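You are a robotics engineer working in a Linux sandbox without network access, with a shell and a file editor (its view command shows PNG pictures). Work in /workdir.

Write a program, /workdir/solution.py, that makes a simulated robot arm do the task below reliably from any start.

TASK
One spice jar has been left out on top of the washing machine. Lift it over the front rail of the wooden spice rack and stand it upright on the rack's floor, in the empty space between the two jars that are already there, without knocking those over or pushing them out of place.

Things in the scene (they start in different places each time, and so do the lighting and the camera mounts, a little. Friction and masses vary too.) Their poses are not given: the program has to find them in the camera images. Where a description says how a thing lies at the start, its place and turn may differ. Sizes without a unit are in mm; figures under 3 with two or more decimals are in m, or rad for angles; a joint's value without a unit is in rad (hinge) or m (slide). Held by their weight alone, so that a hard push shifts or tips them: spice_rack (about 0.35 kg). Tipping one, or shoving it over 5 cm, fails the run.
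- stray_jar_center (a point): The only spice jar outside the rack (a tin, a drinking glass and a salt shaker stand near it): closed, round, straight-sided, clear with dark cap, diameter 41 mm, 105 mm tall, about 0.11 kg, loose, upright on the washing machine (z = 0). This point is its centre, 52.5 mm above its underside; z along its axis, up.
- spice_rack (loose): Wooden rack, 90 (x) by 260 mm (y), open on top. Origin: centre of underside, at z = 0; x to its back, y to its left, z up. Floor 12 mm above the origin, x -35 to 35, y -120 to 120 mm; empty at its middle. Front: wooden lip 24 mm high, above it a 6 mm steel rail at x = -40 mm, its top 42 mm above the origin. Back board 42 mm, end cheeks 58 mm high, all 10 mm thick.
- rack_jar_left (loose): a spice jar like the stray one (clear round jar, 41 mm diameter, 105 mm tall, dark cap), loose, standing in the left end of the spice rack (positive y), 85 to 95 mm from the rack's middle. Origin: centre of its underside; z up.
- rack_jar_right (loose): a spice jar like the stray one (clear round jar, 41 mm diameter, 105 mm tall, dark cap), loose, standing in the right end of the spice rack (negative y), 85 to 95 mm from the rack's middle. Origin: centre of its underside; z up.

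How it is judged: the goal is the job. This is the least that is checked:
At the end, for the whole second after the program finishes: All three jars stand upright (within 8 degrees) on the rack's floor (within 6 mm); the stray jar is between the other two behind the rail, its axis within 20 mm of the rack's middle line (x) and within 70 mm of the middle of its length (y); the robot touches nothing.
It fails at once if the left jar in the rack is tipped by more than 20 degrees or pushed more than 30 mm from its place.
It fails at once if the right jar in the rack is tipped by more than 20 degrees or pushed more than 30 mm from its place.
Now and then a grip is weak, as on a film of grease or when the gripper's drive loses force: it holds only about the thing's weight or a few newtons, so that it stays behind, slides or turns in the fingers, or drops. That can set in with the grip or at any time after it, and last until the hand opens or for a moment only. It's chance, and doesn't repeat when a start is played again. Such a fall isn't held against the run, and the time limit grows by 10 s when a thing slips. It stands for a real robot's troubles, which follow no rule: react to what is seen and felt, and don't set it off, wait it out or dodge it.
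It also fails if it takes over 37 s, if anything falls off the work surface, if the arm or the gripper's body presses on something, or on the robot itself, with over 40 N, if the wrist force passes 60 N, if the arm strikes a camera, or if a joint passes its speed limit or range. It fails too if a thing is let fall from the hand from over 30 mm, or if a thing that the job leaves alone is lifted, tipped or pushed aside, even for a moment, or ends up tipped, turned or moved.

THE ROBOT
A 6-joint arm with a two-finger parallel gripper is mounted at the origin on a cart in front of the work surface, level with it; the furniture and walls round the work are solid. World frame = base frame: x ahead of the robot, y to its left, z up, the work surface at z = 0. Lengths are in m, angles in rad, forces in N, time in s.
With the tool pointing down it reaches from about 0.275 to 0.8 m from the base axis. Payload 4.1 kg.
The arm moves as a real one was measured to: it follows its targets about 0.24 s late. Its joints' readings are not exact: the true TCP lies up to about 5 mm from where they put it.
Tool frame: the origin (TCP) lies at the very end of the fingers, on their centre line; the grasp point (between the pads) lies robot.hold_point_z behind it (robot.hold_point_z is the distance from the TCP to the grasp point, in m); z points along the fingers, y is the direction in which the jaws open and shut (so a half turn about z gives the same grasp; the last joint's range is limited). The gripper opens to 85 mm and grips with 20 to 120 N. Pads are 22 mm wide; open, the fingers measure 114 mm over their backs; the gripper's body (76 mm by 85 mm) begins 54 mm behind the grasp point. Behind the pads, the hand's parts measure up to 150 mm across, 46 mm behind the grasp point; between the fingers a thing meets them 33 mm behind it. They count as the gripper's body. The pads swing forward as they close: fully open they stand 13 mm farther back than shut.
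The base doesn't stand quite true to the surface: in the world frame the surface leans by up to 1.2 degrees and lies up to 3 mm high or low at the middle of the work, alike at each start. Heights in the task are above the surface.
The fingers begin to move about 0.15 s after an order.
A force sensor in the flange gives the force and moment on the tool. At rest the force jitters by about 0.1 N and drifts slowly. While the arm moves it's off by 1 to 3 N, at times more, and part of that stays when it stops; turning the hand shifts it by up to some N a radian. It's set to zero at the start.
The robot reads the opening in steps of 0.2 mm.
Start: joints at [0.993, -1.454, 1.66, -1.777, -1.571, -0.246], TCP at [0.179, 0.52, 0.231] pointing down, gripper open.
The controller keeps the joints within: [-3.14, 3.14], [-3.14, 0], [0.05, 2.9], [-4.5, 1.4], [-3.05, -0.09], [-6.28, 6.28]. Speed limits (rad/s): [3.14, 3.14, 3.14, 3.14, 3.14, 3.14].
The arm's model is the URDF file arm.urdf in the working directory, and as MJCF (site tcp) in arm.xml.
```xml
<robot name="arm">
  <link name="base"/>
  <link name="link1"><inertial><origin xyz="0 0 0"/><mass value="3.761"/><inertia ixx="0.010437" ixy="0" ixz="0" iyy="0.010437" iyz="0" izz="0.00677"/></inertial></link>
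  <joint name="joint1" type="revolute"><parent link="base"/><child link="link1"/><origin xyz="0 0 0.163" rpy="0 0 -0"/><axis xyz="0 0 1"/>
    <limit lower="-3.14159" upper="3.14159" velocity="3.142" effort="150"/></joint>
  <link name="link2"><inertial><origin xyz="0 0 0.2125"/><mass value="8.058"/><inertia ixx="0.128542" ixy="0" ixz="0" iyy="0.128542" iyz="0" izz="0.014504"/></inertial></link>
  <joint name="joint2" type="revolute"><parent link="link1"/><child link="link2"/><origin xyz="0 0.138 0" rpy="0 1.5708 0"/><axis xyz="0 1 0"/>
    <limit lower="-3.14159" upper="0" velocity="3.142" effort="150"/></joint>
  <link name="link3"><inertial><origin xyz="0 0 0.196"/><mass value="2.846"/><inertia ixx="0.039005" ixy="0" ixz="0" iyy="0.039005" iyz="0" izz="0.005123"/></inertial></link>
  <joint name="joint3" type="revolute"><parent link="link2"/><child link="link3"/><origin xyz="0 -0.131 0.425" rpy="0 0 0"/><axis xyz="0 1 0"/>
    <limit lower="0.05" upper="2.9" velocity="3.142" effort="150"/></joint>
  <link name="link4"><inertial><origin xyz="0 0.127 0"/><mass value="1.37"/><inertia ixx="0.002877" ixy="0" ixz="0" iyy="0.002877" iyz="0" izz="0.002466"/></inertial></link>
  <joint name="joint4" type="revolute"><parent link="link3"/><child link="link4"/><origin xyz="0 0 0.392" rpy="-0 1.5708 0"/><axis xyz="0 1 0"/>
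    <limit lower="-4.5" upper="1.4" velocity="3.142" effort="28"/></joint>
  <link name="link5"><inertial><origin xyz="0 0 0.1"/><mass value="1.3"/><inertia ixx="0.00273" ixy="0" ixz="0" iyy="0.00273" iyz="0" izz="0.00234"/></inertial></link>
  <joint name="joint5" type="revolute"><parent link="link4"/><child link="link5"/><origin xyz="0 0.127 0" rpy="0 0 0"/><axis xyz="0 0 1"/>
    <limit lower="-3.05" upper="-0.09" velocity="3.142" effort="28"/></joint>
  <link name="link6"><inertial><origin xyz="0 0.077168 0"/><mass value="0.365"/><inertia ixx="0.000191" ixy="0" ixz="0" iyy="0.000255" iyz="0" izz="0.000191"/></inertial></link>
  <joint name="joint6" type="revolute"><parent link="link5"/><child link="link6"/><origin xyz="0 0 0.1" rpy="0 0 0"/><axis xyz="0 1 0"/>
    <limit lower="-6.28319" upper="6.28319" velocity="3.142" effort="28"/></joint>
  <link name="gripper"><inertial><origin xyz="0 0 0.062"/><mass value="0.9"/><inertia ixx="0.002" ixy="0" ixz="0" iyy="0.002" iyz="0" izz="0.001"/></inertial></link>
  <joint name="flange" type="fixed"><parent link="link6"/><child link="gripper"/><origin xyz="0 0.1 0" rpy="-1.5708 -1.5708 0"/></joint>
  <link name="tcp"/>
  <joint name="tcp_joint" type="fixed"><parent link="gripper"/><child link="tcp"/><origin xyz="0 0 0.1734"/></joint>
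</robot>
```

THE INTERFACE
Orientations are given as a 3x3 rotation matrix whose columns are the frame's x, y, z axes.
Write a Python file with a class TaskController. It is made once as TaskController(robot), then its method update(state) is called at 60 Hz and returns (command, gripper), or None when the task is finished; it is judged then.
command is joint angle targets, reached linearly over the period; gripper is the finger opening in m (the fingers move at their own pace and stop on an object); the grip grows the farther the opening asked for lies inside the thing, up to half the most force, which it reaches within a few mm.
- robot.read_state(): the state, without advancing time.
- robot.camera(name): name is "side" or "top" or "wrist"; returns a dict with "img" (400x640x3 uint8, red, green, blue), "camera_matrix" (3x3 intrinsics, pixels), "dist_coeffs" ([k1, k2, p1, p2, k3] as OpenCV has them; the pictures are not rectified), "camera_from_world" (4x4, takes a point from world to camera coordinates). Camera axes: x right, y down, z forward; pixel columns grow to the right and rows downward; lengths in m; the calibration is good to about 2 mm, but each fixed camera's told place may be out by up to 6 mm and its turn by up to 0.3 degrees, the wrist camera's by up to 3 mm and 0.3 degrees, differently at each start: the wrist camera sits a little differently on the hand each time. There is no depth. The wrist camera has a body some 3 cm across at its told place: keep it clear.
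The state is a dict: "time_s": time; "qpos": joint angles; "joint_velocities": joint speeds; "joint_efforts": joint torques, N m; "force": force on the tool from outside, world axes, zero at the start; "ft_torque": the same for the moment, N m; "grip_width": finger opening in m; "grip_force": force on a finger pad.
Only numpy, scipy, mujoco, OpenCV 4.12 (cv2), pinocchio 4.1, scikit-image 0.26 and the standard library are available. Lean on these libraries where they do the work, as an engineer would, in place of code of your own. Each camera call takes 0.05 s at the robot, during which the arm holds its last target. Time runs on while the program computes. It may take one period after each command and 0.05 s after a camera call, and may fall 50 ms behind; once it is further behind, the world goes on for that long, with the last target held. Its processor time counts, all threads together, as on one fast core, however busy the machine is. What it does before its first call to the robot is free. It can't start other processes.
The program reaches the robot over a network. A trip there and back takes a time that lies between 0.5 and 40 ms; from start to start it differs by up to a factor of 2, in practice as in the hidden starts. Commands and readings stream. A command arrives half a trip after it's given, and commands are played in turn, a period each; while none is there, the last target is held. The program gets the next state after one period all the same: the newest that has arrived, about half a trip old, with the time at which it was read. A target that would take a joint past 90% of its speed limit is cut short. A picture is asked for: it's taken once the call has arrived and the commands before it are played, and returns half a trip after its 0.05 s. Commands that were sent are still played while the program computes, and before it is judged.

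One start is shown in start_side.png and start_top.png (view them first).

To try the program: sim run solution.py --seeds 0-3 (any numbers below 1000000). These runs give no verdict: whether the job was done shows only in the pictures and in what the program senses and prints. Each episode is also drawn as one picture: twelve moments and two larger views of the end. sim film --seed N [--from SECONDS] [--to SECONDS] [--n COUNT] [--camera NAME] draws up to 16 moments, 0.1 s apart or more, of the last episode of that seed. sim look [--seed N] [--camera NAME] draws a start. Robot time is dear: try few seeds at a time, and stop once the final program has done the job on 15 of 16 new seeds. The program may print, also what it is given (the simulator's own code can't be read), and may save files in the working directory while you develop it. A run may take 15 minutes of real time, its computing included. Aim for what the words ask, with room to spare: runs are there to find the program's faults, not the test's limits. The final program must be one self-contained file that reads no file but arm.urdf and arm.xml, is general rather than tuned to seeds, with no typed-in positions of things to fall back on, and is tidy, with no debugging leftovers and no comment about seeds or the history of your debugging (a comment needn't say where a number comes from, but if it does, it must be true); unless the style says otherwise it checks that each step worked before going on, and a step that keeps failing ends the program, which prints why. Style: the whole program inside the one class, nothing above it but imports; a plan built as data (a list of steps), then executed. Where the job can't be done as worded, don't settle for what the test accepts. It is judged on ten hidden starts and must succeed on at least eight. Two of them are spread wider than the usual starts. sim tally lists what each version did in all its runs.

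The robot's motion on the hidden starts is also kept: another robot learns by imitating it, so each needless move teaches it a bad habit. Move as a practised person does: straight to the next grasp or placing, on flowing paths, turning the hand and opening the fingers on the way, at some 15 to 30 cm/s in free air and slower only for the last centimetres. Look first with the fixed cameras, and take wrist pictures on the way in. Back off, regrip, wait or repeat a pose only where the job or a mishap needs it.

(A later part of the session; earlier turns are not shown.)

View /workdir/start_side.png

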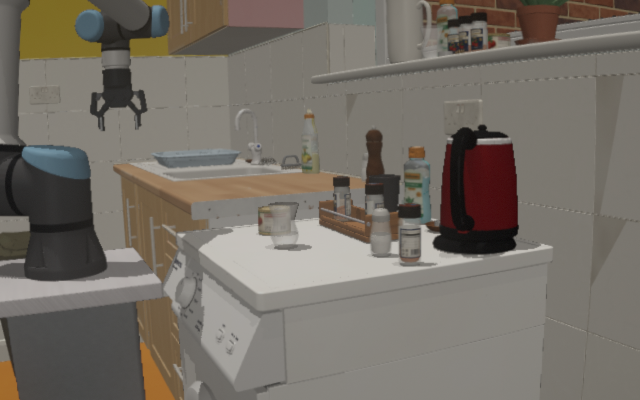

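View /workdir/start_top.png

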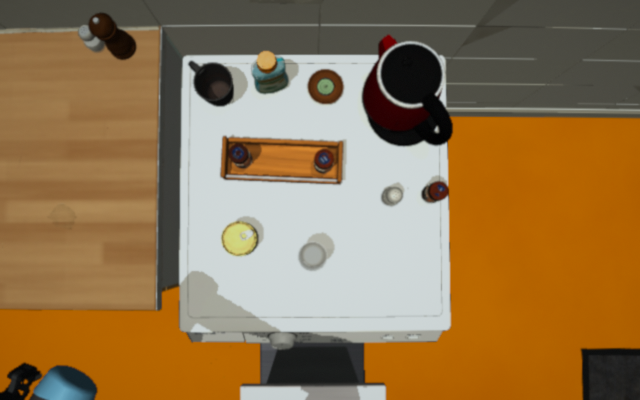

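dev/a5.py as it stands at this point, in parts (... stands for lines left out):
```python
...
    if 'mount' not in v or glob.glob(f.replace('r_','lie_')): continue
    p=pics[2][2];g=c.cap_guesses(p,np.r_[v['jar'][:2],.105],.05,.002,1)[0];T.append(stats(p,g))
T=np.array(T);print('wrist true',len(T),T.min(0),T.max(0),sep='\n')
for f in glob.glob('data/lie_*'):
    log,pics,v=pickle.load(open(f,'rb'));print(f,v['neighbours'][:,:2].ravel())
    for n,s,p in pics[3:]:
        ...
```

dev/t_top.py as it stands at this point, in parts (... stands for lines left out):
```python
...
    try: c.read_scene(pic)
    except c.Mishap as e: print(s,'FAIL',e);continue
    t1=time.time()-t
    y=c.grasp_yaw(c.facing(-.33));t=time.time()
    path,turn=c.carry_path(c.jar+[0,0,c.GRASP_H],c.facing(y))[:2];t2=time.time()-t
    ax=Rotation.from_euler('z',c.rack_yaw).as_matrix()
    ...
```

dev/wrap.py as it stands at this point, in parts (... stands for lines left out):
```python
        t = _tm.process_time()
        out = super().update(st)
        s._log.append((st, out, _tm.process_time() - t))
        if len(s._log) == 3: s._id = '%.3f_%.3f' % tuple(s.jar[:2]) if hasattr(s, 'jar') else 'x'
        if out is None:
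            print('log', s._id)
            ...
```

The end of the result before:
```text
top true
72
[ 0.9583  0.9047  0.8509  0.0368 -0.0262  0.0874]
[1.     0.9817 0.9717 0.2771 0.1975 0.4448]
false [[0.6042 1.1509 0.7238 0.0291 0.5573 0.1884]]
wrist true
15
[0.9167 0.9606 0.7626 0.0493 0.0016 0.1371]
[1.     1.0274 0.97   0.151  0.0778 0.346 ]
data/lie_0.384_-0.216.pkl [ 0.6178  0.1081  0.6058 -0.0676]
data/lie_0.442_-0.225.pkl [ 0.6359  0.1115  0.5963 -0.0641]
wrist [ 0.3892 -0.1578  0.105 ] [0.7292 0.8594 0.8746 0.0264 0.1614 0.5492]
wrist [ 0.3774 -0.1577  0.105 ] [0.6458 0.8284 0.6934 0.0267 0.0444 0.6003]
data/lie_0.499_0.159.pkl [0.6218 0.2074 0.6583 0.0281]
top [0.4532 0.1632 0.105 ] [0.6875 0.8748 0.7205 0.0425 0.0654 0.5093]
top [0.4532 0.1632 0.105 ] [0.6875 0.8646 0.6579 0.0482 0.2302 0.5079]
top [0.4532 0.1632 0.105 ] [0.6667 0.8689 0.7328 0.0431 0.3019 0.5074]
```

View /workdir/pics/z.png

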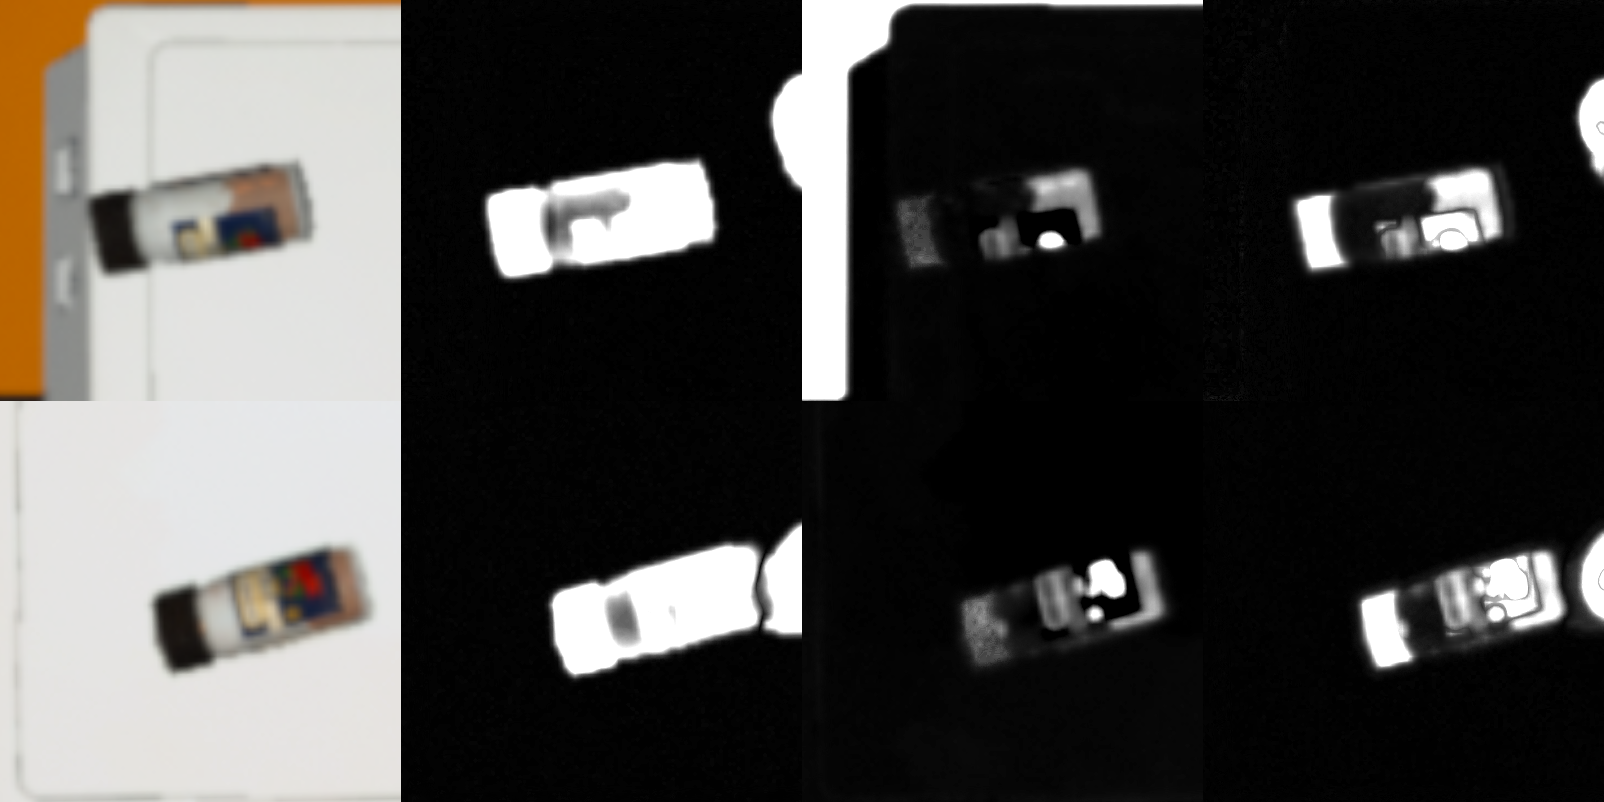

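```bash
cd /workdir; cp solution.py dev/v1.py; cat > solution.py <<'E'
import itertools
from collections import deque

import cv2
import mujoco
import numpy as np
from scipy import ndimage, optimize
from scipy.spatial.transform import Rotation, Slerp
from skimage.feature import peak_local_max


class TaskController:
    """Stands the stray spice jar between the two jars in the rack.

    The plan is a list of (step, arguments). A step is a generator that yields one command
    per period, checks its own outcome and raises Mishap if it did not work. Steps that
    look at the scene return further steps. The hand's position is its grasp point; a
    jar's position is the centre of its underside.
    """

    class Mishap(Exception):
        """A step did not work. retry holds the steps that make up for it on the spot, if any."""

        def __init__(self, why, retry=None):
            super().__init__(why)
            self.retry = retry

    DT = 1 / 60
    UP = np.array([0.0, 0.0, 1.0])

    JAR_R, JAR_H = 0.0205, 0.105
    CAP_R = 0.0189                      # the coloured top of a cap
    RACK_X, RACK_Y = 0.045, 0.130       # half sizes
    RAIL_X, RAIL_H = -0.040, 0.042
    FLOOR_H, CHEEK_H = 0.012, 0.058
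    SMALL_H, KETTLE_H = 0.095, 0.25     # heights allowed for the things round about

    GRASP_H = 0.085                     # grasp point above the jar's underside
    CLEAR_H = 0.170                     # hand height at which empty fingers clear the jars
    HIGH_H = 0.230                      # hand height at which a held jar can be turned
    BASE_ROOM = 0.31                    # how far long moves keep from the base axis
    OPEN, RELEASE, SHUT = 0.068, 0.058, 0.034

    SPEED, ACCEL, TURN_RATE = 0.28, 0.8, 1.3
    CREEP = 0.02                        # speed while feeling for the ground
    FEEL_ABOVE, FEEL_BELOW = 0.006, 0.012
    LEAD = 0.12                         # look-ahead that offsets the arm's first-order lag, s
    MAX_TRIES = 3

    def __init__(self, robot):
        cv2.setNumThreads(1)
        self.robot = robot
        self.model = mujoco.MjModel.from_xml_path("arm.xml")
        self.data = mujoco.MjData(self.model)
        self.tip = robot.hold_point_z
        self.state = None
        self.forces = deque(maxlen=20)
        self.run = self.execute([("survey", {})])

    def update(self, state):
        if self.state is None:
            self.q = self.command = np.array(state["qpos"])
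            self.width = state["grip_width"]
        self.state = state
        self.forces.append(state["force"][2])
        return next(self.run, None)

    # ------------------------------------------------------------------ plans

    def execute(self, plan):
        failures = {}
        while plan:
            name, arguments = plan.pop(0)
            try:
                plan = ((yield from getattr(self, name)(**arguments)) or []) + plan
            except self.Mishap as mishap:
                failures[name] = failures.get(name, 0) + 1
                print(f"{self.state['time_s']:.1f} s, {name}: {mishap}")
                if failures[name] >= self.MAX_TRIES:
                    print(f"Giving up: step '{name}' failed {failures[name]} times.")
                    return
                if mishap.retry is None:
                    plan = [("find_again", {})]
                else:
                    plan = mishap.retry + [(name, arguments)] + plan
        print("Done: the jar stands in the rack.")

    def pick_plan(self):
        return [("reach", {}),
                ("grip", {})]

    def place_plan(self):
        return [("carry", {}),
                ("release", {}),
                ("withdraw", {})]

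    def stand_up_plan(self, spot, down, over, back):
        return [("reach_lying", {"leg": down}),
                ("grip", {}),
                ("stand_up", {"leg": over, "spot": spot}),
                ("release", {}),
                ("travel", {"leg": back})]

    # ------------------------------------------------------------------ steps

    def survey(self):
        """Looks at the scene before moving."""
        yield from self.wait(0.1)
        self.park = hand, rot = self.fk(self.state["qpos"])
        self.mount = (self.eye(self.robot.camera("wrist")) - hand) @ rot
        self.first_look = self.robot.camera("top")
        self.map_shift = np.zeros(3)
        self.read_scene(self.first_look)
        return self.pick_plan() + self.place_plan()

    def reach(self):
        """Comes down round the jar, correcting the aim from a wrist picture on the way."""
        here, rot = self.fk(self.q)
        goal = self.jar + self.GRASP_H * self.UP
        above = np.r_[goal[:2], np.clip(here[2], goal[2] + 0.06, goal[2] + 0.125)]
        path = self.curve([here, *self.detour(here, above), (above, 0.12, above[2] - goal[2] - 0.05), goal])
        turn = (0.0, max(0.5, np.mean(np.linalg.norm((path - goal)[:, :2], axis=1) > 0.02)))
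        self.width = self.OPEN
        seen = False
        for _ in self.glide(path, rot, self.facing(self.grasp_yaw(self.jar, self.yaw_of(rot))), turn):
            hand = self.hand()
            if not seen and np.linalg.norm((hand - goal)[:2]) < 0.035:
                jar = self.standing_jar(self.robot.camera("wrist"), self.jar, 0.05)
                seen = jar is not None
                if seen:
                    self.nudge = jar - self.jar
                    self.move_map(self.nudge)
                elif hand[2] < goal[2] + 0.095:
                    raise self.Mishap("the wrist camera does not see the jar")
            self.check_free()
            yield self.output()

    def grip(self):
        """Closes until the pads press firmly on something as wide as the jar."""
        self.width = self.SHUT
        for _ in range(round(0.7 / self.DT)):
            yield from self.wait(self.DT)
            if self.holding() and self.state["grip_force"] > 25:
                return
        if self.holding():
            raise self.Mishap("the grip is weak", retry=[("release", {})])
        raise self.Mishap("the fingers did not close on the jar")

    def carry(self):
        """Lifts the jar over the rail and lowers it until it meets the rack's floor."""
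        here, rot = self.fk(self.q)
        path, turn = self.carry_path(here, rot)
        seen = False
        for _ in self.glide(path, rot, self.facing(self.rack_yaw), turn, self.FEEL_ABOVE + self.FEEL_BELOW):
            self.check_held()
            if not seen and np.linalg.norm((self.hand() - path[-1])[:2]) < 0.03:
                seen = True
                self.nudge = self.aim_for_gap(self.robot.camera("wrist"))
            if seen and self.landed(path[-1, 2] + self.nudge[2]):
                return
            yield self.output()

        # Nothing felt yet: go on by as much as was allowed for the jar hanging low.
        # If that brings nothing either, a weak grip has let the floor push the jar up.
        here, rot = self.fk(self.q)
        for _ in self.glide(self.curve([here, np.r_[here[:2], path[-1, 2]]]), rot, rot, creep=np.inf):
            self.check_held()
            if self.landed(here[2]):
                return
            yield self.output()

    def release(self):
        self.width = self.RELEASE
        for _ in range(round(1.0 / self.DT)):
            yield from self.wait(self.DT)
            if self.state["grip_width"] > 2 * self.JAR_R + 0.003:
                return
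        raise self.Mishap("the fingers did not open", retry=[])

    def withdraw(self):
        """Rises clear of the jar and checks that it stands in the gap."""
        yield from self.rise(self.CLEAR_H)
        cap = self.locate_cap(self.robot.camera("wrist"), self.slot + self.JAR_H * self.UP)
        if cap is None or not self.in_place(cap - self.JAR_H * self.UP):
            raise self.Mishap("the jar does not stand in the gap")

    def find_again(self):
        """Finds the jar after a mishap and plans on from where it is."""
        yield from self.wait(0.15)
        if self.holding() and self.width == self.SHUT:
            if self.fk(self.q)[1][2, 2] < -0.99:
                yield from self.rise(self.CLEAR_H)
                return self.place_plan()
            raise self.Mishap("the jar is held askew and cannot be set down")
        self.width = self.OPEN
        yield from self.wait(0.3)
        yield from self.rise(self.CLEAR_H)
        here, rot = self.fk(self.q)
        jar = self.standing_jar(self.robot.camera("wrist"), here, 0.16)

        if jar is None:
            park, park_rot = self.park
            if np.linalg.norm(park - here) > 0.01:
                high = np.r_[here[:2], park[2] + 0.02]
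                path = self.curve([here, (high, 0.05, 0.08), *self.detour(high, park), park])
                yield from self.travel((path, rot, park_rot, (0.1, 1.0)))
            yield from self.wait(0.3)
            pic = self.robot.camera("top")
            jar = self.standing_jar(pic, self.eye(pic), 0.36)
            if jar is None:
                return self.stand_up_plan(*self.stand_up_legs(*self.lying_jar(pic))) + self.pick_plan() + self.place_plan()
            jar += self.map_shift
        self.jar = jar
        return [] if self.in_place(jar) else self.pick_plan() + self.place_plan()

    def travel(self, leg):
        """Moves the empty hand along a leg: path, first and last orientation, turning stretch."""
        for _ in self.glide(*leg):
            self.check_free()
            yield self.output()

    def reach_lying(self, leg):
        self.width = self.OPEN
        for _ in self.glide(*leg, creep=0.004):
            self.check_free()
            yield self.output()

    def stand_up(self, leg, spot):
        """Turns the held jar upright and lowers it until it meets the surface."""
        self.jar = spot
        path = leg[0]
        for _ in self.glide(*leg, creep=2 * self.FEEL_BELOW):
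            self.check_held()
            if self.progress > leg[3][1] and self.landed(path[-1, 2]):
                return
            yield self.output()

    # ------------------------------------------------------------------ checks

    def holding(self):
        return abs(self.state["grip_width"] - 2 * self.JAR_R) < 0.004

    def check_held(self):
        if not self.holding():
            raise self.Mishap("the jar slipped out of the fingers")

    def pressed(self, newtons):
        """Whether the upward force has risen by newtons over what it was a moment ago."""
        return self.forces[-1] - np.median(self.forces) > newtons

    def check_free(self):
        if self.pressed(12):
            self.halt()
            raise self.Mishap("the hand ran into something")

    def landed(self, lowest):
        """Stops the arm if the jar has met the ground, on a path that ends at height lowest."""
        if not self.pressed(3.5 if self.creeping else 8):
            return False
        self.halt()
        if self.hand()[2] > lowest + self.FEEL_BELOW + 0.022:
            raise self.Mishap("the jar ran into something")
        return True

    def in_place(self, jar):
        x, y, _ = self.in_rack_frame(jar)
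        left, right = (self.in_rack_frame(p)[1] for p in self.neighbours)
        between = max(right + 0.045, -0.06) < y < min(left - 0.045, 0.06)
        return between and abs(x) < 0.017 and abs(jar[2] - self.slot[2]) < 0.015

    # ------------------------------------------------------------------ choosing ways

    def hand_shape(self, width, jar=None):
        """Spheres (x, y, z, radius in the tool frame) round the hand and a jar's underside."""
        parts = [(0, 0, -0.109, 0.055), (0, 0, -0.175, 0.05), (0, 0, -0.255, 0.06), (*self.mount, 0.022)]
        for side in (-1, 1):
            parts += [(0, side * (width / 2 + 0.004), self.tip - 0.012, 0.012),
                      (0, side * (width / 2 + 0.012), -0.033, 0.018),
                      (0, side * 0.057, -0.058, 0.018),
                      (side * 0.024, 0, -0.072, 0.018)]
        if jar is not None:
            parts.append((*(jar * (1 - self.JAR_R / np.linalg.norm(jar))), self.JAR_R))
        return np.array(parts)

    def gaps(self, points, rots, shape):
        """Sideways and vertical gaps, indexed by pose, part of the hand and obstacle."""
        centres = points[:, None] + np.einsum("nij,pj->npi", rots, shape[:, :3])
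        apart = centres[:, :, None] - self.obstacles[:, :3]
        side = np.hypot(apart[..., 0], apart[..., 1]) - self.obstacles[:, 3]
        return side - shape[:, 3, None], apart[..., 2] - shape[:, 3, None]

    def room(self, points, rots, shape):
        """For each pose, the smallest sideways gap to anything the hand is not clear above."""
        side, over = self.gaps(points, rots, shape)
        return np.where(over > 0.012, 1, side).min(axis=(1, 2))

    def grasp_yaw(self, jar, yaw_now):
        """The jaw direction that needs least turning while leaving room round the fingers."""
        yaws = self.rack_yaw + np.radians(np.arange(-90, 91, 5))
        points = np.tile(jar + self.GRASP_H * self.UP, (len(yaws), 1))
        room = self.room(points, np.array([self.facing(yaw) for yaw in yaws]), self.hand_shape(self.OPEN))
        turning = np.abs(yaws - yaw_now) + 1.1 * np.abs(yaws - self.rack_yaw)
        return yaws[np.argmax(np.minimum(room, 0.022) - 0.002 * turning)]

    def detour(self, a, b):
        """A rounded corner that bows the way from a to b out from the base, if that is needed."""
        share = -(a[:2] @ (b - a)[:2]) / ((b - a)[:2] @ (b - a)[:2] + 1e-9)
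        nearest = a + share * (b - a)
        radius = np.linalg.norm(nearest[:2])
        if not 0.1 < share < 0.9 or radius >= self.BASE_ROOM:
            return []
        nearest[:2] *= (2 * self.BASE_ROOM - radius) / radius
        return [(nearest, np.inf, np.inf)]

    def carry_path(self, start, rot):
        """The shortest arch that takes the jar clear of everything to its place."""
        end = self.slot + (self.GRASP_H - self.FEEL_BELOW) * self.UP
        across = np.cross(self.UP, end - start)
        across /= np.linalg.norm(across) + 1e-9
        paths = []
        for lift, bow in itertools.product((0.085, 0.11, 0.14, 0.16), (0, 0.04, -0.04, 0.08, -0.08, 0.12, -0.12)):
            a, b = (np.r_[p[:2], max(start[2], self.GRASP_H + lift)] for p in (start, end))
            middle = (a + b) / 2 + bow * across
            blend = min(0.05, np.linalg.norm(middle - a) / 2)
            paths.append(self.curve([start, (a, 0.05, blend), (middle, np.inf, np.inf), (b, blend, 0.03), end]))

        shape = self.hand_shape(2 * self.JAR_R, self.GRASP_H * self.UP)
        tried = []
        for path in sorted(paths, key=len):
            turn = (min(0.3, 25 / len(path)), max(0.4, 1 - 40 / len(path)))
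            side, over = self.gaps(*self.poses(np.linspace(0, 1, 48), path, rot, self.facing(self.rack_yaw), turn), shape)
            wanted = np.minimum(0.02, np.minimum(side[0], side[-1]) - 0.003)
            shortfall = np.minimum(wanted - side, 0.025 - over).max()
            tried.append((shortfall, path, turn))
            if shortfall <= 0:
                break
        return min(tried, key=lambda option: option[0])[1:]

    def stand_up_legs(self, foot, axis):
        """A spot to stand the lying jar on, and the legs down to it, over to there and back up.

        The hand takes the jar leaning towards its cap, so that it leans the other way
        once the jar is upright. The roomiest way with little turning is chosen.
        """
        here, rot = self.fk(self.q)
        jaws = np.cross(self.UP, axis)
        upright = Rotation.from_rotvec(-np.pi / 2 * jaws).as_matrix()
        centre = (foot + self.JAR_H / 2 * axis) * [1, 1, 0]
        spots = [centre + share * (self.rack - centre) for share in (0.1, 0.3, 0.5)] + [self.jar * [1, 1, 0]]
        spots = [spot for spot in spots if not self.over_rack(spot, 0.035)]
        spins = Rotation.from_euler("z", np.arange(0, 360, 30)[:, None], degrees=True).as_matrix()
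        empty = self.hand_shape(self.OPEN)

        options = []
        for lean, flip in itertools.product(np.radians([15, 30, 45, 55]), (1, -1)):
            along = -np.cos(lean) * self.UP - np.sin(lean) * axis
            take = np.column_stack([np.cross(flip * jaws, along), flip * jaws, along])
            grasp = foot + self.GRASP_H * axis - 0.007 * along
            held = self.hand_shape(2 * self.JAR_R, (foot - grasp) @ take)
            take_room = self.room(grasp[None], take[None], empty)[0]
            for spot, spin in itertools.product(spots, spins):
                stand = spin @ upright @ take
                place = spot - spin @ upright @ (foot - grasp)
                room = min(take_room, self.room(place[None], stand[None], np.vstack([empty, held[-1]]))[0])
                turning = sum(Rotation.from_matrix(b @ a.T).magnitude()
                              for a, b in ((rot, take), (take, stand), (stand, self.facing(self.rack_yaw))))
                if room > 0:
                    cost = turning + 2 * abs(lean - np.pi / 4) - 100 * min(room, 0.02)
                    options.append((cost, spot, grasp, take, place, stand, held))

        for _, spot, grasp, take, place, stand, held in sorted(options, key=lambda option: option[0])[:150]:
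            a, b = (np.r_[p[:2], self.HIGH_H] for p in (grasp, place))
            low = place - self.FEEL_BELOW * self.UP
            down = self.curve([here, *self.detour(here, a), (a, 0.1, 0.07), grasp])
            over = self.curve([grasp, (a, 0.05, 0.03), (b, 0.03, 0.05), low])
            legs = [(down, rot, take, (0.0, 1 - 60 / len(down))),
                    (over, take, stand, (55 / len(over), 1 - 40 / len(over))),
                    (self.curve([place, np.r_[spot[:2], self.HIGH_H]]), stand,
                     self.facing(self.grasp_yaw(spot, self.rack_yaw)), (0.45, 1.0))]
            if self.feasible(legs, (empty, held, empty)):
                return spot, *legs
        raise self.Mishap("the jar lies where the hand cannot stand it up")

    def feasible(self, legs, shapes):
        """Whether the arm can follow legs clear of things, of its base and of its joint limits."""
        q = self.q
        low, high = self.model.jnt_range.T + [[0.2], [-0.2]]
        for leg, shape in zip(legs, shapes):
            points, rots = self.poses(np.linspace(0, 1, 40), *leg)
            if self.room(points, rots, shape).min() < 0:
                return False
            for point, rot in zip(points, rots):
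                q, before = self.ik(point, rot, q), q
                turned = Rotation.from_matrix(rot @ self.fk(before)[1].T).magnitude()
                if np.abs(q - before).max() > 0.12 + 1.6 * turned or np.any((q < low) | (q > high)):
                    return False
                if np.linalg.norm(self.fk(q)[0] - point) > 0.001:
                    return False
                wrist = self.data.xpos[4:7]
                if np.hypot(wrist[:, 0], wrist[:, 1]).min() < 0.17 or wrist[:, 2].min() < 0.15:
                    return False
                if wrist[:, 0].max() > self.rack[0] + self.RACK_X:
                    return False
                side, over = self.gaps(np.zeros((1, 3)), np.eye(3)[None], np.c_[wrist, np.full(3, 0.06)])
                if np.any((side < 0) & (over < 0)):
                    return False
        return True

    # ------------------------------------------------------------------ the scene

    def read_scene(self, pic):
        """Finds the rack, the three jars and what stands round them in a top picture."""
        self.rack, self.rack_yaw = self.locate_rack(pic)
        self.neighbours = self.locate_rack_jars(pic)
        self.jar = self.standing_jar(pic, self.eye(pic), 0.36)
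        if self.jar is None:
            raise self.Mishap("the stray jar is not to be seen", retry=[])
        axes = Rotation.from_euler("z", self.rack_yaw).as_matrix()
        middle = self.in_rack_frame(self.neighbours.mean(axis=0))[1]
        self.slot = self.rack + axes @ [0, middle, self.FLOOR_H]

        # Obstacles are upright cylinders: x, y, height, radius.
        things = [(*p[:2], p[2] + self.JAR_H, self.JAR_R) for p in self.neighbours]
        for side in (-1, 1):
            boards = [(side * self.RAIL_X, y, self.RAIL_H) for y in np.linspace(-0.12, 0.12, 21)]
            boards += [(x, side * (self.RACK_Y - 0.005), self.CHEEK_H) for x in np.linspace(-0.04, 0.04, 7)]
            things += [(*(self.rack + axes @ p), 0.005) for p in boards]
        for thing in self.round_things(pic) + self.kettle(pic):
            if not self.over_rack(thing, 0.015) and np.linalg.norm(thing[:2] - self.jar[:2]) > 0.045:
                things.append(thing)
        self.obstacles = np.array(things)

    def move_map(self, shift):
        """Moves all that the top camera saw to where the wrist camera shows it to be."""
        self.map_shift = self.map_shift + shift
        self.jar = self.jar + shift
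        self.rack = self.rack + shift
        self.slot = self.slot + shift
        self.neighbours = self.neighbours + shift
        self.obstacles[:, :3] += shift

    def aim_for_gap(self, pic):
        """The shift that makes up for where the left jar is seen and how the held one sits."""
        expected = self.neighbours[0] + self.JAR_H * self.UP
        left = self.cap_at(pic, expected)
        shift = np.zeros(3) if left is None else left - expected
        self.move_map(shift)
        hand = self.eye(pic) - self.fk(self.state["qpos"])[1] @ self.mount
        expected = hand + (self.JAR_H - self.GRASP_H) * self.UP
        cap = self.locate_cap(pic, expected)
        if cap is None:
            return shift + 0.03 * self.UP
        return shift + np.r_[(expected - cap)[:2], max(0.0, expected[2] - cap[2])]

    def in_rack_frame(self, point):
        return Rotation.from_euler("z", -self.rack_yaw).apply(np.r_[point[:2] - self.rack[:2], 0])

    def over_rack(self, point, margin):
        x, y, _ = np.abs(self.in_rack_frame(point))
        return x < self.RACK_X + margin and y < self.RACK_Y + margin

    # ------------------------------------------------------------------ seeing

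    @staticmethod
    def eye(pic):
        return np.linalg.inv(pic["camera_from_world"])[:3, 3]

    @staticmethod
    def plan_view(pic, centre, half, res, yaw=0.0):
        """The picture redrawn on the level plane through centre, scaled so that white is 1.

        Columns run along x and rows along y, both turned by yaw. Also returns a function
        from (column, row) to world points. Pixels outside the picture are black.
        """
        n = round(half / res)
        c, s = res * np.cos(yaw), res * np.sin(yaw)
        plane = np.array([[c, -s, centre[0] - n * (c - s)], [s, c, centre[1] - n * (s + c)],
                          [0, 0, centre[2]], [0, 0, 1]])
        maps = cv2.initUndistortRectifyMap(
            pic["camera_matrix"], pic["dist_coeffs"], np.linalg.inv(pic["camera_from_world"][:3] @ plane),
            np.eye(3), (2 * n + 1, 2 * n + 1), cv2.CV_32FC1)
        pixels = pic["img"][::8, ::8].reshape(-1, 3)
        paleness = pixels.min(axis=1)
        white = pixels[paleness >= np.percentile(paleness, 88)].mean(axis=0)
        view = cv2.remap(pic["img"], *maps, cv2.INTER_LINEAR) / white
        return view.astype(np.float32), lambda col, row: plane[:3] @ [col, row, 1]

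    def overview(self, pic, height, half, res):
        return self.plan_view(pic, np.r_[self.eye(pic)[:2], height], half, res)

    @staticmethod
    def purple(view):
        """High on the red and blue of a cap's top, low on wood, shadows and the surface."""
        r, g, b = cv2.split(view)
        return (r + b - 2 * g) / (r + g + b + 0.1)

    @staticmethod
    def warm(view):
        """High on wood and spice."""
        r, g, b = cv2.split(view)
        return (r - b) / (r + g + b + 0.1)

    def ring(self, res, inner, outer):
        """A kernel that averages between two multiples of the cap's radius."""
        n = round(1.5 * self.CAP_R / res)
        radius = np.hypot(*np.mgrid[-n:n + 1, -n:n + 1]) * res / self.CAP_R
        inside = (radius >= inner) & (radius < outer)
        return (inside / inside.sum()).astype(np.float32)

    @staticmethod
    def match_boxes(boxes, res, degrees):
        """Score, pixel and yaw at which a row of boxes fits best.

        A box is (map, weight, x of its middle, size in x, size in y); it adds its weight
        times the map's mean inside it.
        """
        shape = boxes[0][0].shape
        best = (-np.inf, None, None)
        for angle in degrees:
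            spin = cv2.getRotationMatrix2D((shape[1] / 2, shape[0] / 2), angle, 1)
            score = 0
            for image, weight, x, *size in boxes:
                turned = cv2.warpAffine(image, spin - [[0, 0, x / res], [0, 0, 0]], shape)
                score = score + weight * cv2.blur(turned, [round(side / res) | 1 for side in size])
            _, peak, _, at = cv2.minMaxLoc(score)
            if peak > best[0]:
                best = peak, cv2.invertAffineTransform(spin) @ [*at, 1], np.radians(angle)
        return best

    def locate_rack(self, pic):
        """The rack's origin and yaw: a wooden rectangle, refined on its edges."""
        res = 0.004
        view, world = self.overview(pic, self.RAIL_H, 0.44, res)
        wood = ((self.warm(view) > 0.12) & (self.purple(view) > -0.04)).astype(np.float32)
        size = np.array([2 * self.RACK_X, 2 * self.RACK_Y])
        share = size.prod() / (size + 0.032).prod()
        boxes = [(wood, 1 / (1 - share), 0, *size), (wood, -1 / (1 - share), 0, *(size + 0.032))]
        score, pixel, yaw = self.match_boxes(boxes, res, range(-50, 51, 2))
        if score < 0.55:
            raise self.Mishap("the rack is not to be seen", retry=[])

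        # The back board's outer edge and the rail both lie at the view's height. One pixel is 1 mm.
        centre, res, n = world(*pixel), 0.001, 150
        for _ in range(2):
            view, _ = self.plan_view(pic, centre, n * res, res, yaw)
            blue, warm = view[..., 2], self.warm(view)
            offsets = []
            for rows in (slice(n - 105, n), slice(n, n + 105)):
                back = 35 + np.argmax(np.gradient(np.median(blue[rows], axis=0))[n + 35:n + 56])
                profile = np.median(warm[rows], axis=0)
                rail = -50 + np.argmin((profile - ndimage.gaussian_filter1d(profile, 3))[n - 50:n - 30])
                offsets.append(((back + rail) * res - self.RACK_X - self.RAIL_X) / 2)
            slope = np.gradient(np.median(warm[:, n - 30:n + 30], axis=1))
            ends = (5 + np.argmax(slope[5:35]), len(slope) - 35 + np.argmin(slope[-35:-5]))
            centre = centre + Rotation.from_euler("z", yaw).apply([np.mean(offsets), (np.mean(ends) - n) * res, 0])
            yaw -= (offsets[1] - offsets[0]) / (105 * res)
        return centre * [1, 1, 0], yaw

    def locate_rack_jars(self, pic):
        """The left and the right jar, whose caps are darker and bluer than the wood."""
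        res, n = 0.001, 140
        centre = self.rack + (self.FLOOR_H + self.JAR_H) * self.UP
        view, world = self.plan_view(pic, centre, n * res, res, self.rack_yaw)
        yellow = (view[..., 1] - view[..., 2]) / (view.sum(axis=2) + 0.1)
        score = cv2.filter2D(self.purple(view) - 0.5 * yellow - 0.2 * view[..., 1], -1, self.ring(res, 0, 1))
        score = score[n - 104:n + 105, n - 18:n + 19]
        peaks = peak_local_max(score - np.median(score), min_distance=30, threshold_abs=0.015,
                               num_peaks=2, exclude_border=False)
        if len(peaks) < 2:
            raise self.Mishap("the two jars in the rack are not to be seen", retry=[])
        caps = [world(n - 18 + col, n - 104 + row) for row, col in sorted(peaks.tolist(), reverse=True)]
        return np.array(caps) - self.JAR_H * self.UP

    def cap_guesses(self, pic, centre, half, res, count):
        """Cap-sized purple discs in the level plane through centre, the clearest first."""
        view, world = self.plan_view(pic, centre, half, res)
        kernel = self.ring(res, 0, 0.95) - self.ring(res, 1.1, 1.5)
        score = cv2.filter2D(np.maximum(self.purple(view), 0), -1, kernel)
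        peaks = peak_local_max(score, min_distance=round(self.CAP_R / res), threshold_abs=0.012,
                               num_peaks=count, exclude_border=False)
        return [world(col, row) for row, col in peaks]

    def fit_cap(self, pic, guess, roundness):
        """Centre and radius of a cap's outline in the level plane through guess.

        None unless the share roundness of the outline lies on the circle.
        """
        res, n, rays, first, last = 0.0005, 60, 48, 22, 52
        view, _ = self.plan_view(pic, guess, n * res, res)
        colour, light = (cv2.warpPolar(image, (n, rays), (n, n), n, cv2.INTER_LINEAR)
                         for image in (self.purple(cv2.GaussianBlur(view, (0, 0), 1.2)), view.max(axis=2)))
        edge = first + ndimage.gaussian_filter1d(colour, 1.5, axis=1, order=1)[:, first:last].argmin(axis=1)
        in_picture = light[np.arange(rays), edge + 5] > 0
        if in_picture.mean() < 0.6:
            return None
        points = (res * edge * np.exp(2j * np.pi * np.arange(rays) / rays))[in_picture]
        fit = optimize.least_squares(lambda x: np.abs(points - x[0] - 1j * x[1]) - x[2], [0, 0, res * np.median(edge)],
                                     loss="cauchy", f_scale=0.0006, x_scale=0.001, xtol=1e-3, max_nfev=15)
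        if np.mean(np.abs(fit.fun) < 0.0015) < roundness:
            return None
        return guess + [*fit.x[:2], 0], fit.x[2]

    def cap_at(self, pic, guess):
        """Centre of a cap's top whose height is that of guess, or None."""
        fit = self.fit_cap(pic, guess, 0.8)
        return fit[0] if fit is not None and abs(fit[1] / self.CAP_R - 1) < 0.16 else None

    def locate_cap(self, pic, expected):
        """Centre of a cap's top near expected, its height taken from its apparent size, or None."""
        for guess in self.cap_guesses(pic, expected, 0.045, 0.001, 2):
            fit = self.fit_cap(pic, guess, 0.6)
            if fit is not None:
                return self.eye(pic) + (fit[0] - self.eye(pic)) * self.CAP_R / fit[1]
        return None

    def standing_jar(self, pic, around, half):
        """An upright jar that is not one of the rack's two, or None."""
        for guess in self.cap_guesses(pic, np.r_[around[:2], self.JAR_H], half, 0.002, 8):
            to_eye = self.eye(pic) - guess
            raised = guess + to_eye * self.FLOOR_H / to_eye[2]
            if np.linalg.norm((self.neighbours - raised)[:, :2], axis=1).min() > 0.03:
                cap = self.cap_at(pic, raised if self.over_rack(raised, -0.01) else guess)
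                if cap is not None:
                    return cap - self.JAR_H * self.UP
        return None

    def lying_jar(self, pic):
        """Underside and axis of the toppled jar: new since the first look, black at the cap, warm at the foot."""
        res = 0.002
        before, _ = self.overview(self.first_look, self.JAR_R, 0.36, res)
        view, world = self.overview(pic, self.JAR_R, 0.36, res)
        new = np.clip(np.abs(view - before).max(axis=2) / 0.08, 0, 1)
        black = new * np.clip((0.5 - view.max(axis=2)) / 0.3, 0, 1)
        spice = new * np.clip(self.warm(view) / 0.12, 0, 1)
        boxes = [(black, 1.5, 0.094, 0.018, 0.034), (black, -1.0, 0.094, 0.034, 0.054),
                 (spice, 0.7, 0.011, 0.010, 0.032), (new, 0.7, 0.052, 0.102, 0.038)]
        score, pixel, yaw = self.match_boxes(boxes, res, range(0, 360, 3))
        foot, axis = world(*pixel) + self.map_shift, np.array([np.cos(yaw), np.sin(yaw), 0])
        if score < 1.3:
            raise self.Mishap("the jar is not to be seen")
        if self.over_rack(foot + self.JAR_H / 2 * axis, 0.0):
            raise self.Mishap("the jar lies on the rack, where the hand cannot stand it up")
        return foot, axis

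    def round_things(self, pic):
        """Things with a closed round outline and some pattern inside, which shadows mostly lack."""
        res, radii, pad, rays = 0.002, np.arange(7, 19), 20, 32
        view, world = self.overview(pic, 0.075, 0.32, res)
        tone = cv2.GaussianBlur(np.log(view.mean(axis=2) + 0.1), (0, 0), 0.6)
        gx, gy = cv2.Scharr(tone, -1, 1, 0) / 32, cv2.Scharr(tone, -1, 0, 1) / 32
        strength, n = np.hypot(gx, gy) + 0.006, len(tone)
        votes = np.zeros((len(radii), n, n), np.float32)
        for angle in np.arange(rays) * 2 * np.pi / rays:
            c, s = float(np.cos(angle)), float(np.sin(angle))
            radial = np.abs(gx * c + gy * s) - 2 * np.abs(gy * c - gx * s)
            radial = np.pad(np.clip(1.5 * radial / strength, 0, 1) / rays, pad)
            for vote, r in zip(votes, radii):
                row, col = pad + round(r * s), pad + round(r * c)
                vote += radial[row:row + n, col:col + n]
        things = []
        for row, col in peak_local_max(votes.max(axis=0), min_distance=10, threshold_abs=0.64):
            if np.ptp(tone[row - 6:row + 7, col - 6:col + 7]) > 0.02:
                radius = max(0.028, res * radii[votes[:, row, col].argmax()] + 0.003)
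                things.append((*world(col, row)[:2], self.SMALL_H, radius))
        return things

    def kettle(self, pic):
        """The outline of the kettle, a big red body with black parts."""
        res = 0.004
        view, world = self.overview(pic, self.KETTLE_H / 2, 0.36, res)
        r, g, b = cv2.split(view)
        red = ndimage.binary_opening(self.purple(view) > 0.06, iterations=3) & (g < 0.4) & (g - b < 0.02)
        dark = ndimage.binary_opening((g < 0.4) & (r > 0) & (self.warm(view) < 0.12), iterations=2)
        labels, _ = ndimage.label(red)
        areas = np.bincount(labels.ravel(), weights=red.ravel()) * res ** 2
        if areas.max() < 0.0025:
            return []
        body = ndimage.binary_dilation(labels == areas.argmax(), iterations=2)
        whole = ndimage.binary_dilation(body, iterations=30, mask=dark).astype(np.uint8)
        outline = max(cv2.findContours(whole, cv2.RETR_EXTERNAL, cv2.CHAIN_APPROX_NONE)[0], key=len)
        return [(*world(*p)[:2], self.KETTLE_H, 0.006) for p in outline[::4, 0]]

    # ------------------------------------------------------------------ moving

    def fk(self, q):
        self.data.qpos[:] = q
        mujoco.mj_kinematics(self.model, self.data)
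        rot = self.data.site_xmat[0].reshape(3, 3).copy()
        return self.data.site_xpos[0] - self.tip * rot[:, 2], rot

    def ik(self, pos, rot, q):
        jac = np.zeros((6, 6))
        for _ in range(20):
            p, r = self.fk(q)
            error = np.r_[pos - p, Rotation.from_matrix(rot @ r.T).as_rotvec()]
            if np.abs(error).max() < 1e-5:
                break
            mujoco.mj_comPos(self.model, self.data)
            mujoco.mj_jac(self.model, self.data, jac[:3], jac[3:], p, self.model.site_bodyid[0])
            q = q + np.linalg.solve(jac.T @ jac + 1e-5 * np.eye(6), jac.T @ error)
        return q

    def hand(self):
        return self.fk(self.state["qpos"])[0]

    @staticmethod
    def facing(yaw):
        """The hand pointing down, its jaws along the direction yaw."""
        c, s = np.cos(yaw), np.sin(yaw)
        return np.array([[-s, c, 0], [c, s, 0], [0, 0, -1]])

    @staticmethod
    def yaw_of(rot):
        return np.arctan2(rot[1, 1], rot[0, 1])

    @staticmethod
    def ease(u, start, stop):
        t = np.clip((u - start) / (stop - start), 0, 1)
        return t * t * (3 - 2 * t)

    @staticmethod
    def curve(route):
        """Points about 2 mm apart along [start, (corner, rounding before, rounding after), ..., end]."""
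        nodes = [(route[0], 0, 0), *route[1:-1], (route[-1], 0, 0)]
        t = np.linspace(0, 1, 48)[:, None]
        points = route[0][None]
        for (corner, before, after), (ahead, needed, _) in zip(nodes[1:], nodes[2:]):
            back, on = points[-1] - corner, ahead - corner
            back_length, on_length = np.linalg.norm(back) + 1e-9, np.linalg.norm(on) + 1e-9
            spare = max(on_length / 2, on_length - needed)
            p = corner + back * min(1, before / back_length)
            q = corner + on * min(after, spare) / on_length
            points = np.vstack([points, (1 - t) ** 2 * p + 2 * t * (1 - t) * corner + t ** 2 * q])
        points = np.vstack([points, route[-1]])
        s = np.r_[0, np.cumsum(np.linalg.norm(np.diff(points, axis=0), axis=1))]
        even = np.linspace(0, s[-1], int(s[-1] / 0.002) + 3)
        return np.column_stack([np.interp(even, s, c) for c in points.T])

    def poses(self, shares, path, rot0, rot1, turn):
        """Positions and orientations at shares of path, turning over the stretch turn of it."""
        points = np.column_stack([np.interp(shares, np.linspace(0, 1, len(path)), c) for c in path.T])
        spin = Slerp([0, 1], Rotation.from_matrix([rot0, rot1]))
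        return points, spin(self.ease(shares, *turn)).as_matrix()

    def schedule(self, path, angle, turn, creep):
        """The share of path done at each period, within the limits on speed, turning and acceleration."""
        u = np.linspace(0, 1, len(path))
        ds = np.linalg.norm(path[1] - path[0]) + 1e-9
        s = ds * np.arange(len(path))
        bend = np.linalg.norm(np.gradient(np.gradient(path, axis=0), axis=0), axis=1) / ds ** 2
        twist = angle * np.gradient(self.ease(u, *turn)) / ds
        v = np.minimum(np.sqrt(self.ACCEL / (bend + 1e-6)), self.TURN_RATE / (twist + 1e-6))
        if creep:
            v = np.minimum(v, self.CREEP + 4.5 * np.maximum(s[::-1] - creep, 0))
        v2 = np.minimum(v, self.SPEED) ** 2
        v2[[0, -1]] = 0
        gain = 2 * self.ACCEL * s
        v2 = np.minimum.accumulate(v2 - gain) + gain
        v = np.sqrt(np.maximum(np.minimum.accumulate((v2 + gain)[::-1])[::-1] - gain, 1e-12))
        t = np.r_[0, np.cumsum(2 * ds / (v[1:] + v[:-1]))]
        shares = np.interp(np.arange(-3 * self.DT, t[-1] + 4 * self.DT, self.DT), t, u)
        return ndimage.uniform_filter1d(shares, 7, mode="nearest")

    def glide(self, path, rot0, rot1, turn=(0.0, 1.0), creep=0.0):
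        """Aims the hand along path, one period per iteration, creeping over the last length creep.

        Setting self.nudge on the way shifts the rest of the path smoothly.
        """
        shares = self.schedule(path, Rotation.from_matrix(rot1 @ rot0.T).magnitude(), turn, creep)
        length = np.linalg.norm(np.diff(path, axis=0), axis=1).sum()
        leads = np.clip((1 - shares) * self.DT / (np.abs(np.gradient(shares)) + 1e-9), 0, self.LEAD)
        self.nudge, eased, shift = np.zeros((3, 3))
        for share, lead, pos, rot in zip(shares, leads, *self.poses(shares, path, rot0, rot1, turn)):
            eased += 0.2 * (self.nudge - eased)
            shift += 0.2 * (eased - shift)
            self.progress = share
            self.creeping = (1 - share) * length < creep + 0.005
            q = self.ik(pos + shift, rot, self.q)
            self.q, self.command = q, q + lead * (q - self.q) / self.DT
            yield

    def rise(self, height):
        here, rot = self.fk(self.q)
        if here[2] < height - 0.005:
            for _ in self.glide(self.curve([here, np.r_[here[:2], height]]), rot, rot):
                yield self.output()

    def halt(self):
        """Holds the arm where it is now."""
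        self.q = self.command = np.array(self.state["qpos"])

    def wait(self, seconds):
        self.command = self.q
        for _ in range(round(seconds / self.DT)):
            yield self.output()

    def output(self):
        return self.command, self.width
E
sed -i 's/c.grasp_yaw(c.facing(-.33))/c.grasp_yaw(c.jar,-.33)/' dev/t_top.py; sed -i 's/len(s._log) == 3/len(s._log) == 10/' dev/wrap.py
python3 dev/t_top.py | cut -c1-110 | awk 'NR%3==0'
cat > dev/t_lie.py <<'E'
import sys;sys.path.insert(0,'/workdir')
from data import *
from solution import *
import time
class R: hold_point_z=.0187
c=TaskController(R());c.mount=np.array([.0819,.0123,-.1228]);q0=np.array([0.993,-1.454,1.66,-1.777,-1.571,-0.246]);c.q=q0
mb=c.match_boxes
def spy(*a):
    r=mb(*a);c.sc=r[0];return r
c.match_boxes=spy
for f in glob.glob('data/lie_*'):
    log,pics,v=pickle.load(open(f,'rb'));T=[p for n,s,p in pics if n=='top']
    c.first_look=T[0];c.read_scene(T[0]);c.map_shift=np.zeros(3);t=time.time()
    try:
        print(f,c.standing_jar(T[1],c.eye(T[1]),.36));l=c.lying_jar(T[1]);print(l,c.sc,time.time()-t);r=c.stand_up_legs(*l);print(r[0],time.time()-t)
    except c.Mishap as e: print(e,c.sc)
rng=np.random.default_rng(0);ok=n=0;W=[]
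for s,pic in tops()[:60]:
    c.read_scene(pic);c.q=q0
    while 1:
        m=np.r_[c.jar[:2]+(c.slot-c.jar)[:2]*rng.uniform(0,.6)+rng.normal(0,.05,2),.0205];a=rng.uniform(0,6.28);ax=np.array([np.cos(a),np.sin(a),0])
        pts=m+np.linspace(-.035,.035,5)[:,None]*ax
        if (np.linalg.norm(pts[:,None,:2]-c.obstacles[:,:2],axis=2)-c.obstacles[:,3]).min()>.02 and not c.over_rack(m,0) and m[0]>.3 and abs(m[1])<.27: break
    t=time.time();n+=1
    try:
        spot,*legs=c.stand_up_legs(m-.0525*ax,ax);t=time.time()-t;ok+=1;T=0;vm=0
        for leg in legs:
            Q=[c.q]
            for _ in c.glide(*leg): Q.append(c.command)
            vm=max(vm,np.abs(np.diff(Q,axis=0)).max()*60);T+=len(Q)/60
        print(s,m[:2].round(2),'%4.0f'%np.degrees(a),'ok cpu %.2f T %.1f vmax %.2f'%(t,T,vm),c.q.round(1))
    except c.Mishap as e: print(s,m[:2].round(2),'%4.0f'%np.degrees(a),'FAIL %.2f'%(time.time()-t))
print(ok,n)
E
python3 dev/t_lie.py
```

```text
2 0.086 0.007 [0.563 0.169] [0.66  0.053] -9 [  2.  91.   4. -54.] yaw -19 h 0.085 [0]
5 0.085 0.006 [ 0.385 -0.216] [0.613 0.017] -5 [ -7.  87.  -2. -89.] yaw -5 h 0.085 [0]
8 0.087 0.020 [0.429 0.021] [0.567 0.149] 7 [  6.  87.   7. -75.] yaw 7 h 0.140 [0]
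11 0.085 0.021 [0.437 0.043] [ 0.572 -0.047] -11 [  6.  60.   7. -88.] yaw -11 h 0.140 [0]
102 0.086 0.005 [0.539 0.039] [ 0.643 -0.011] -3 [  4.  91.   8. -90.] yaw -3 h 0.085 [0]
105 0.089 0.005 [ 0.497 -0.153] [0.678 0.037] 2 [ -0.  86.   3. -91.] yaw 2 h 0.085 [0]
108 0.087 0.005 [0.544 0.067] [0.663 0.046] -5 [ -2.  87.  -0. -88.] yaw -5 h 0.085 [0]
111 0.093 0.005 [0.485 0.037] [0.643 0.007] 5 [  7.  53.  -3. -92.] yaw 5 h 0.085 [0]
114 0.086 0.005 [ 0.452 -0.006] [ 0.575 -0.085] 4 [  2.  92.   4. -77.] yaw 9 h 0.085 [0]
117 0.093 0.031 [ 0.346 -0.265] [0.555 0.091] -4 [  0.  86.  -6. -88.] yaw -4 h 0.140 [0]
120 0.087 0.005 [ 0.376 -0.217] [ 0.58  -0.036] 4 [ -1.  67.   7. -89.] yaw 4 h 0.085 [0]
123 0.086 0.029 [ 0.525 -0.125] [0.588 0.087] -8 [ -5.  91.   6. -88.] yaw 17 h 0.140 [0]
126 0.087 0.005 [0.469 0.105] [0.666 0.159] 12 [ -0.  53.  -0. -97.] yaw 12 h 0.085 [0]
129 0.092 0.005 [0.4   0.072] [0.523 0.144] 8 [  5.  72.   9. -60.] yaw 8 h 0.085 [0]
132 0.091 0.010 [ 0.446 -0.248] [0.596 0.122] 7 [  6.  56.   7. -94.] yaw 7 h 0.085 [0]
135 0.089 0.006 [ 0.434 -0.082] [0.547 0.066] 10 [  3.  50.   7. -89.] yaw 10 h 0.085 [0]
138 0.089 0.025 [ 0.346 -0.216] [0.611 0.145] 9 [  8.  89.   6. -60.] yaw 9 h 0.140 [0]
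141 0.090 0.031 [ 0.42  -0.071] [0.537 0.163] -7 [  2.  55.   3. -67.] yaw -7 h 0.160 [0]
144 0.087 0.027 [ 0.401 -0.096] [0.635 0.075] -9 [  4.  83.   5. -63.] yaw -9 h 0.140 [0]
147 0.091 0.005 [0.488 0.095] [0.61 0.08] 2 [  6.  85.   0. -97.] yaw 2 h 0.085 [0]
150 0.092 0.005 [0.535 0.095] [0.65  0.091] -4 [  8.  91.   8. -77.] yaw -4 h 0.085 [0]
153 0.087 0.005 [ 0.471 -0.083] [0.61  0.067] 8 [  7.  64.   7. -94.] yaw 8 h 0.085 [0]
156 0.092 0.005 [ 0.409 -0.072] [ 0.543 -0.04 ] -10 [ -2.  92.  -3. -92.] yaw -10 h 0.085 [0]
159 0.090 0.008 [0.466 0.126] [0.597 0.009] -3 [  4.  67.  -2. -59.] yaw -3 h 0.085 [0]
data/lie_0.384_-0.216.pkl None
the jar is not to be seen 0.8091317415237427
data/lie_0.442_-0.225.pkl None
(array([ 0.3798, -0.2022,  0.0205]), array([-0.9781,  0.2079,  0.    ])) 2.370096206665039 0.31980419158935547
the jar lies where the hand cannot stand it up 2.370096206665039
data/lie_0.499_0.159.pkl None
(array([0.4712, 0.1698, 0.0205]), array([-0.9659,  0.2588,  0.    ])) 2.3344829082489014 0.3236966133117676
[0.4423 0.1776 0.    ] 0.8090183734893799
0 [ 0.43 -0.17]    1 FAIL 0.04
1 [0.56 0.08]   63 FAIL 0.01
2 [0.59 0.18]  129 ok cpu 0.08 T 6.9 vmax 17.07 [ 0.1 -1.4  1.6 -1.8 -1.6 -1.3]
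3 [0.53 0.12]  224 ok cpu 0.08 T 7.0 vmax 12.62 [-0.  -1.4  1.7 -1.8 -1.6 -1.9]
4 [0.54 0.2 ]  209 ok cpu 0.17 T 6.9 vmax 10.95 [ 0.1 -1.4  1.6 -1.8 -1.6 -1.3]
5 [ 0.41 -0.09]  339 ok cpu 0.37 T 8.0 vmax 18.16 [-0.8 -1.7  2.  -1.8 -1.6 -2.3]
6 [0.52 0.18]  358 FAIL 0.16
7 [ 0.44 -0.07]  263 FAIL 0.03
8 [0.46 0.02]  211 FAIL 1.10
9 [0.51 0.  ]  104 FAIL 0.04
10 [ 0.43 -0.2 ]   15 FAIL 0.04
11 [0.44 0.03]  142 ok cpu 0.22 T 7.5 vmax 12.80 [-0.2 -1.7  2.  -1.8 -1.6 -1.6]
100 [ 0.48 -0.15]  353 FAIL 0.04
101 [0.46 0.05]  352 FAIL 0.04
102 [ 0.55 -0.  ]  242 FAIL 0.03
103 [0.43 0.06]   23 FAIL 0.43
104 [ 0.49 -0.07]  313 FAIL 0.13
105 [ 0.47 -0.11]  242 ok cpu 0.16 T 8.0 vmax 13.36 [-0.3 -1.4  1.6 -1.8 -1.6 -2. ]
106 [ 0.5  -0.01]   71 FAIL 0.01
107 [ 0.47 -0.19]  293 ok cpu 0.09 T 8.2 vmax 16.96 [-0.4 -1.4  1.7 -1.8 -1.6 -2.9]
108 [0.57 0.1 ]   23 FAIL 0.03
109 [0.52 0.07]  358 FAIL 0.53
110 [ 0.47 -0.15]  288 ok cpu 0.22 T 9.1 vmax 28.90 [-0.5 -1.6  1.8 -1.8 -1.6 -2.1]
111 [ 0.52 -0.01]  130 ok cpu 0.09 T 7.4 vmax 14.12 [-0.2 -1.6  1.9 -1.8 -1.6 -1.9]
112 [ 0.5  -0.21]  146 ok cpu 0.11 T 8.3 vmax 14.25 [-0.7 -1.4  1.7 -1.8 -1.6 -1.8]
113 [0.58 0.1 ]  304 FAIL 0.03
114 [ 0.5  -0.01]  271 FAIL 0.01
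115 [ 0.48 -0.  ]  250 ok cpu 0.09 T 7.6 vmax 13.46 [-0.1 -1.4  1.7 -1.8 -1.6 -2.2]
116 [0.44 0.11]  284 ok cpu 0.09 T 7.4 vmax 28.63 [-0.1 -1.6  1.9 -1.8 -1.6 -1.8]
117 [ 0.34 -0.11]    4 FAIL 0.05
118 [ 0.45 -0.2 ]  142 ok cpu 0.15 T 7.9 vmax 11.96 [-0.6 -1.6  1.8 -1.8 -1.6 -2.1]
119 [0.53 0.07]  269 FAIL 0.03
120 [ 0.42 -0.19]  127 FAIL 0.56
121 [0.56 0.11]   70 FAIL 0.01
122 [0.51 0.11]  296 FAIL 0.03
123 [ 0.6  -0.13]  245 FAIL 0.03
124 [ 0.54 -0.04]  329 FAIL 0.04
125 [ 0.43 -0.23]   69 FAIL 0.30
126 [0.49 0.07]  143 FAIL 0.30
127 [ 0.53 -0.09]  208 FAIL 0.04
128 [ 0.54 -0.15]  303 FAIL 0.04
129 [0.41 0.04]   94 FAIL 0.04
130 [0.51 0.05]  350 FAIL 0.07
131 [ 0.43 -0.17]    5 FAIL 0.36
132 [ 0.48 -0.09]  117 FAIL 0.04
133 [ 0.48 -0.14]  184 FAIL 1.09
134 [ 0.45 -0.04]   83 FAIL 0.03
135 [ 0.42 -0.03]  322 FAIL 0.19
136 [0.46 0.01]   28 FAIL 0.04
137 [0.43 0.05]  128 ok cpu 0.09 T 6.8 vmax 16.86 [-0.2 -1.7  1.9 -1.8 -1.6 -1.7]
138 [ 0.36 -0.21]  150 FAIL 1.05
139 [ 0.45 -0.21]   66 FAIL 0.04
140 [0.5  0.11]  154 ok cpu 0.38 T 7.3 vmax 11.79 [ 0.1 -1.6  1.8 -1.8 -1.6 -1.4]
141 [ 0.47 -0.04]   83 FAIL 0.03
142 [ 0.44 -0.26]  128 ok cpu 0.09 T 8.1 vmax 12.06 [-0.7 -1.6  1.8 -1.8 -1.6 -2. ]
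143 [0.37 0.01]  263 FAIL 0.05
144 [0.55 0.05]  272 FAIL 0.01
145 [0.47 0.16]  170 ok cpu 0.41 T 7.1 vmax 12.55 [ 0.  -1.6  1.8 -1.8 -1.6 -1.4]
146 [0.43 0.08]  144 ok cpu 0.09 T 6.8 vmax 16.27 [-0.1 -1.7  2.  -1.8 -1.6 -1.6]
147 [0.43 0.09]   88 ok cpu 0.10 T 6.7 vmax 15.93 [-0.1 -1.5  1.8 -1.8 -1.6 -1.7]
19 60
```

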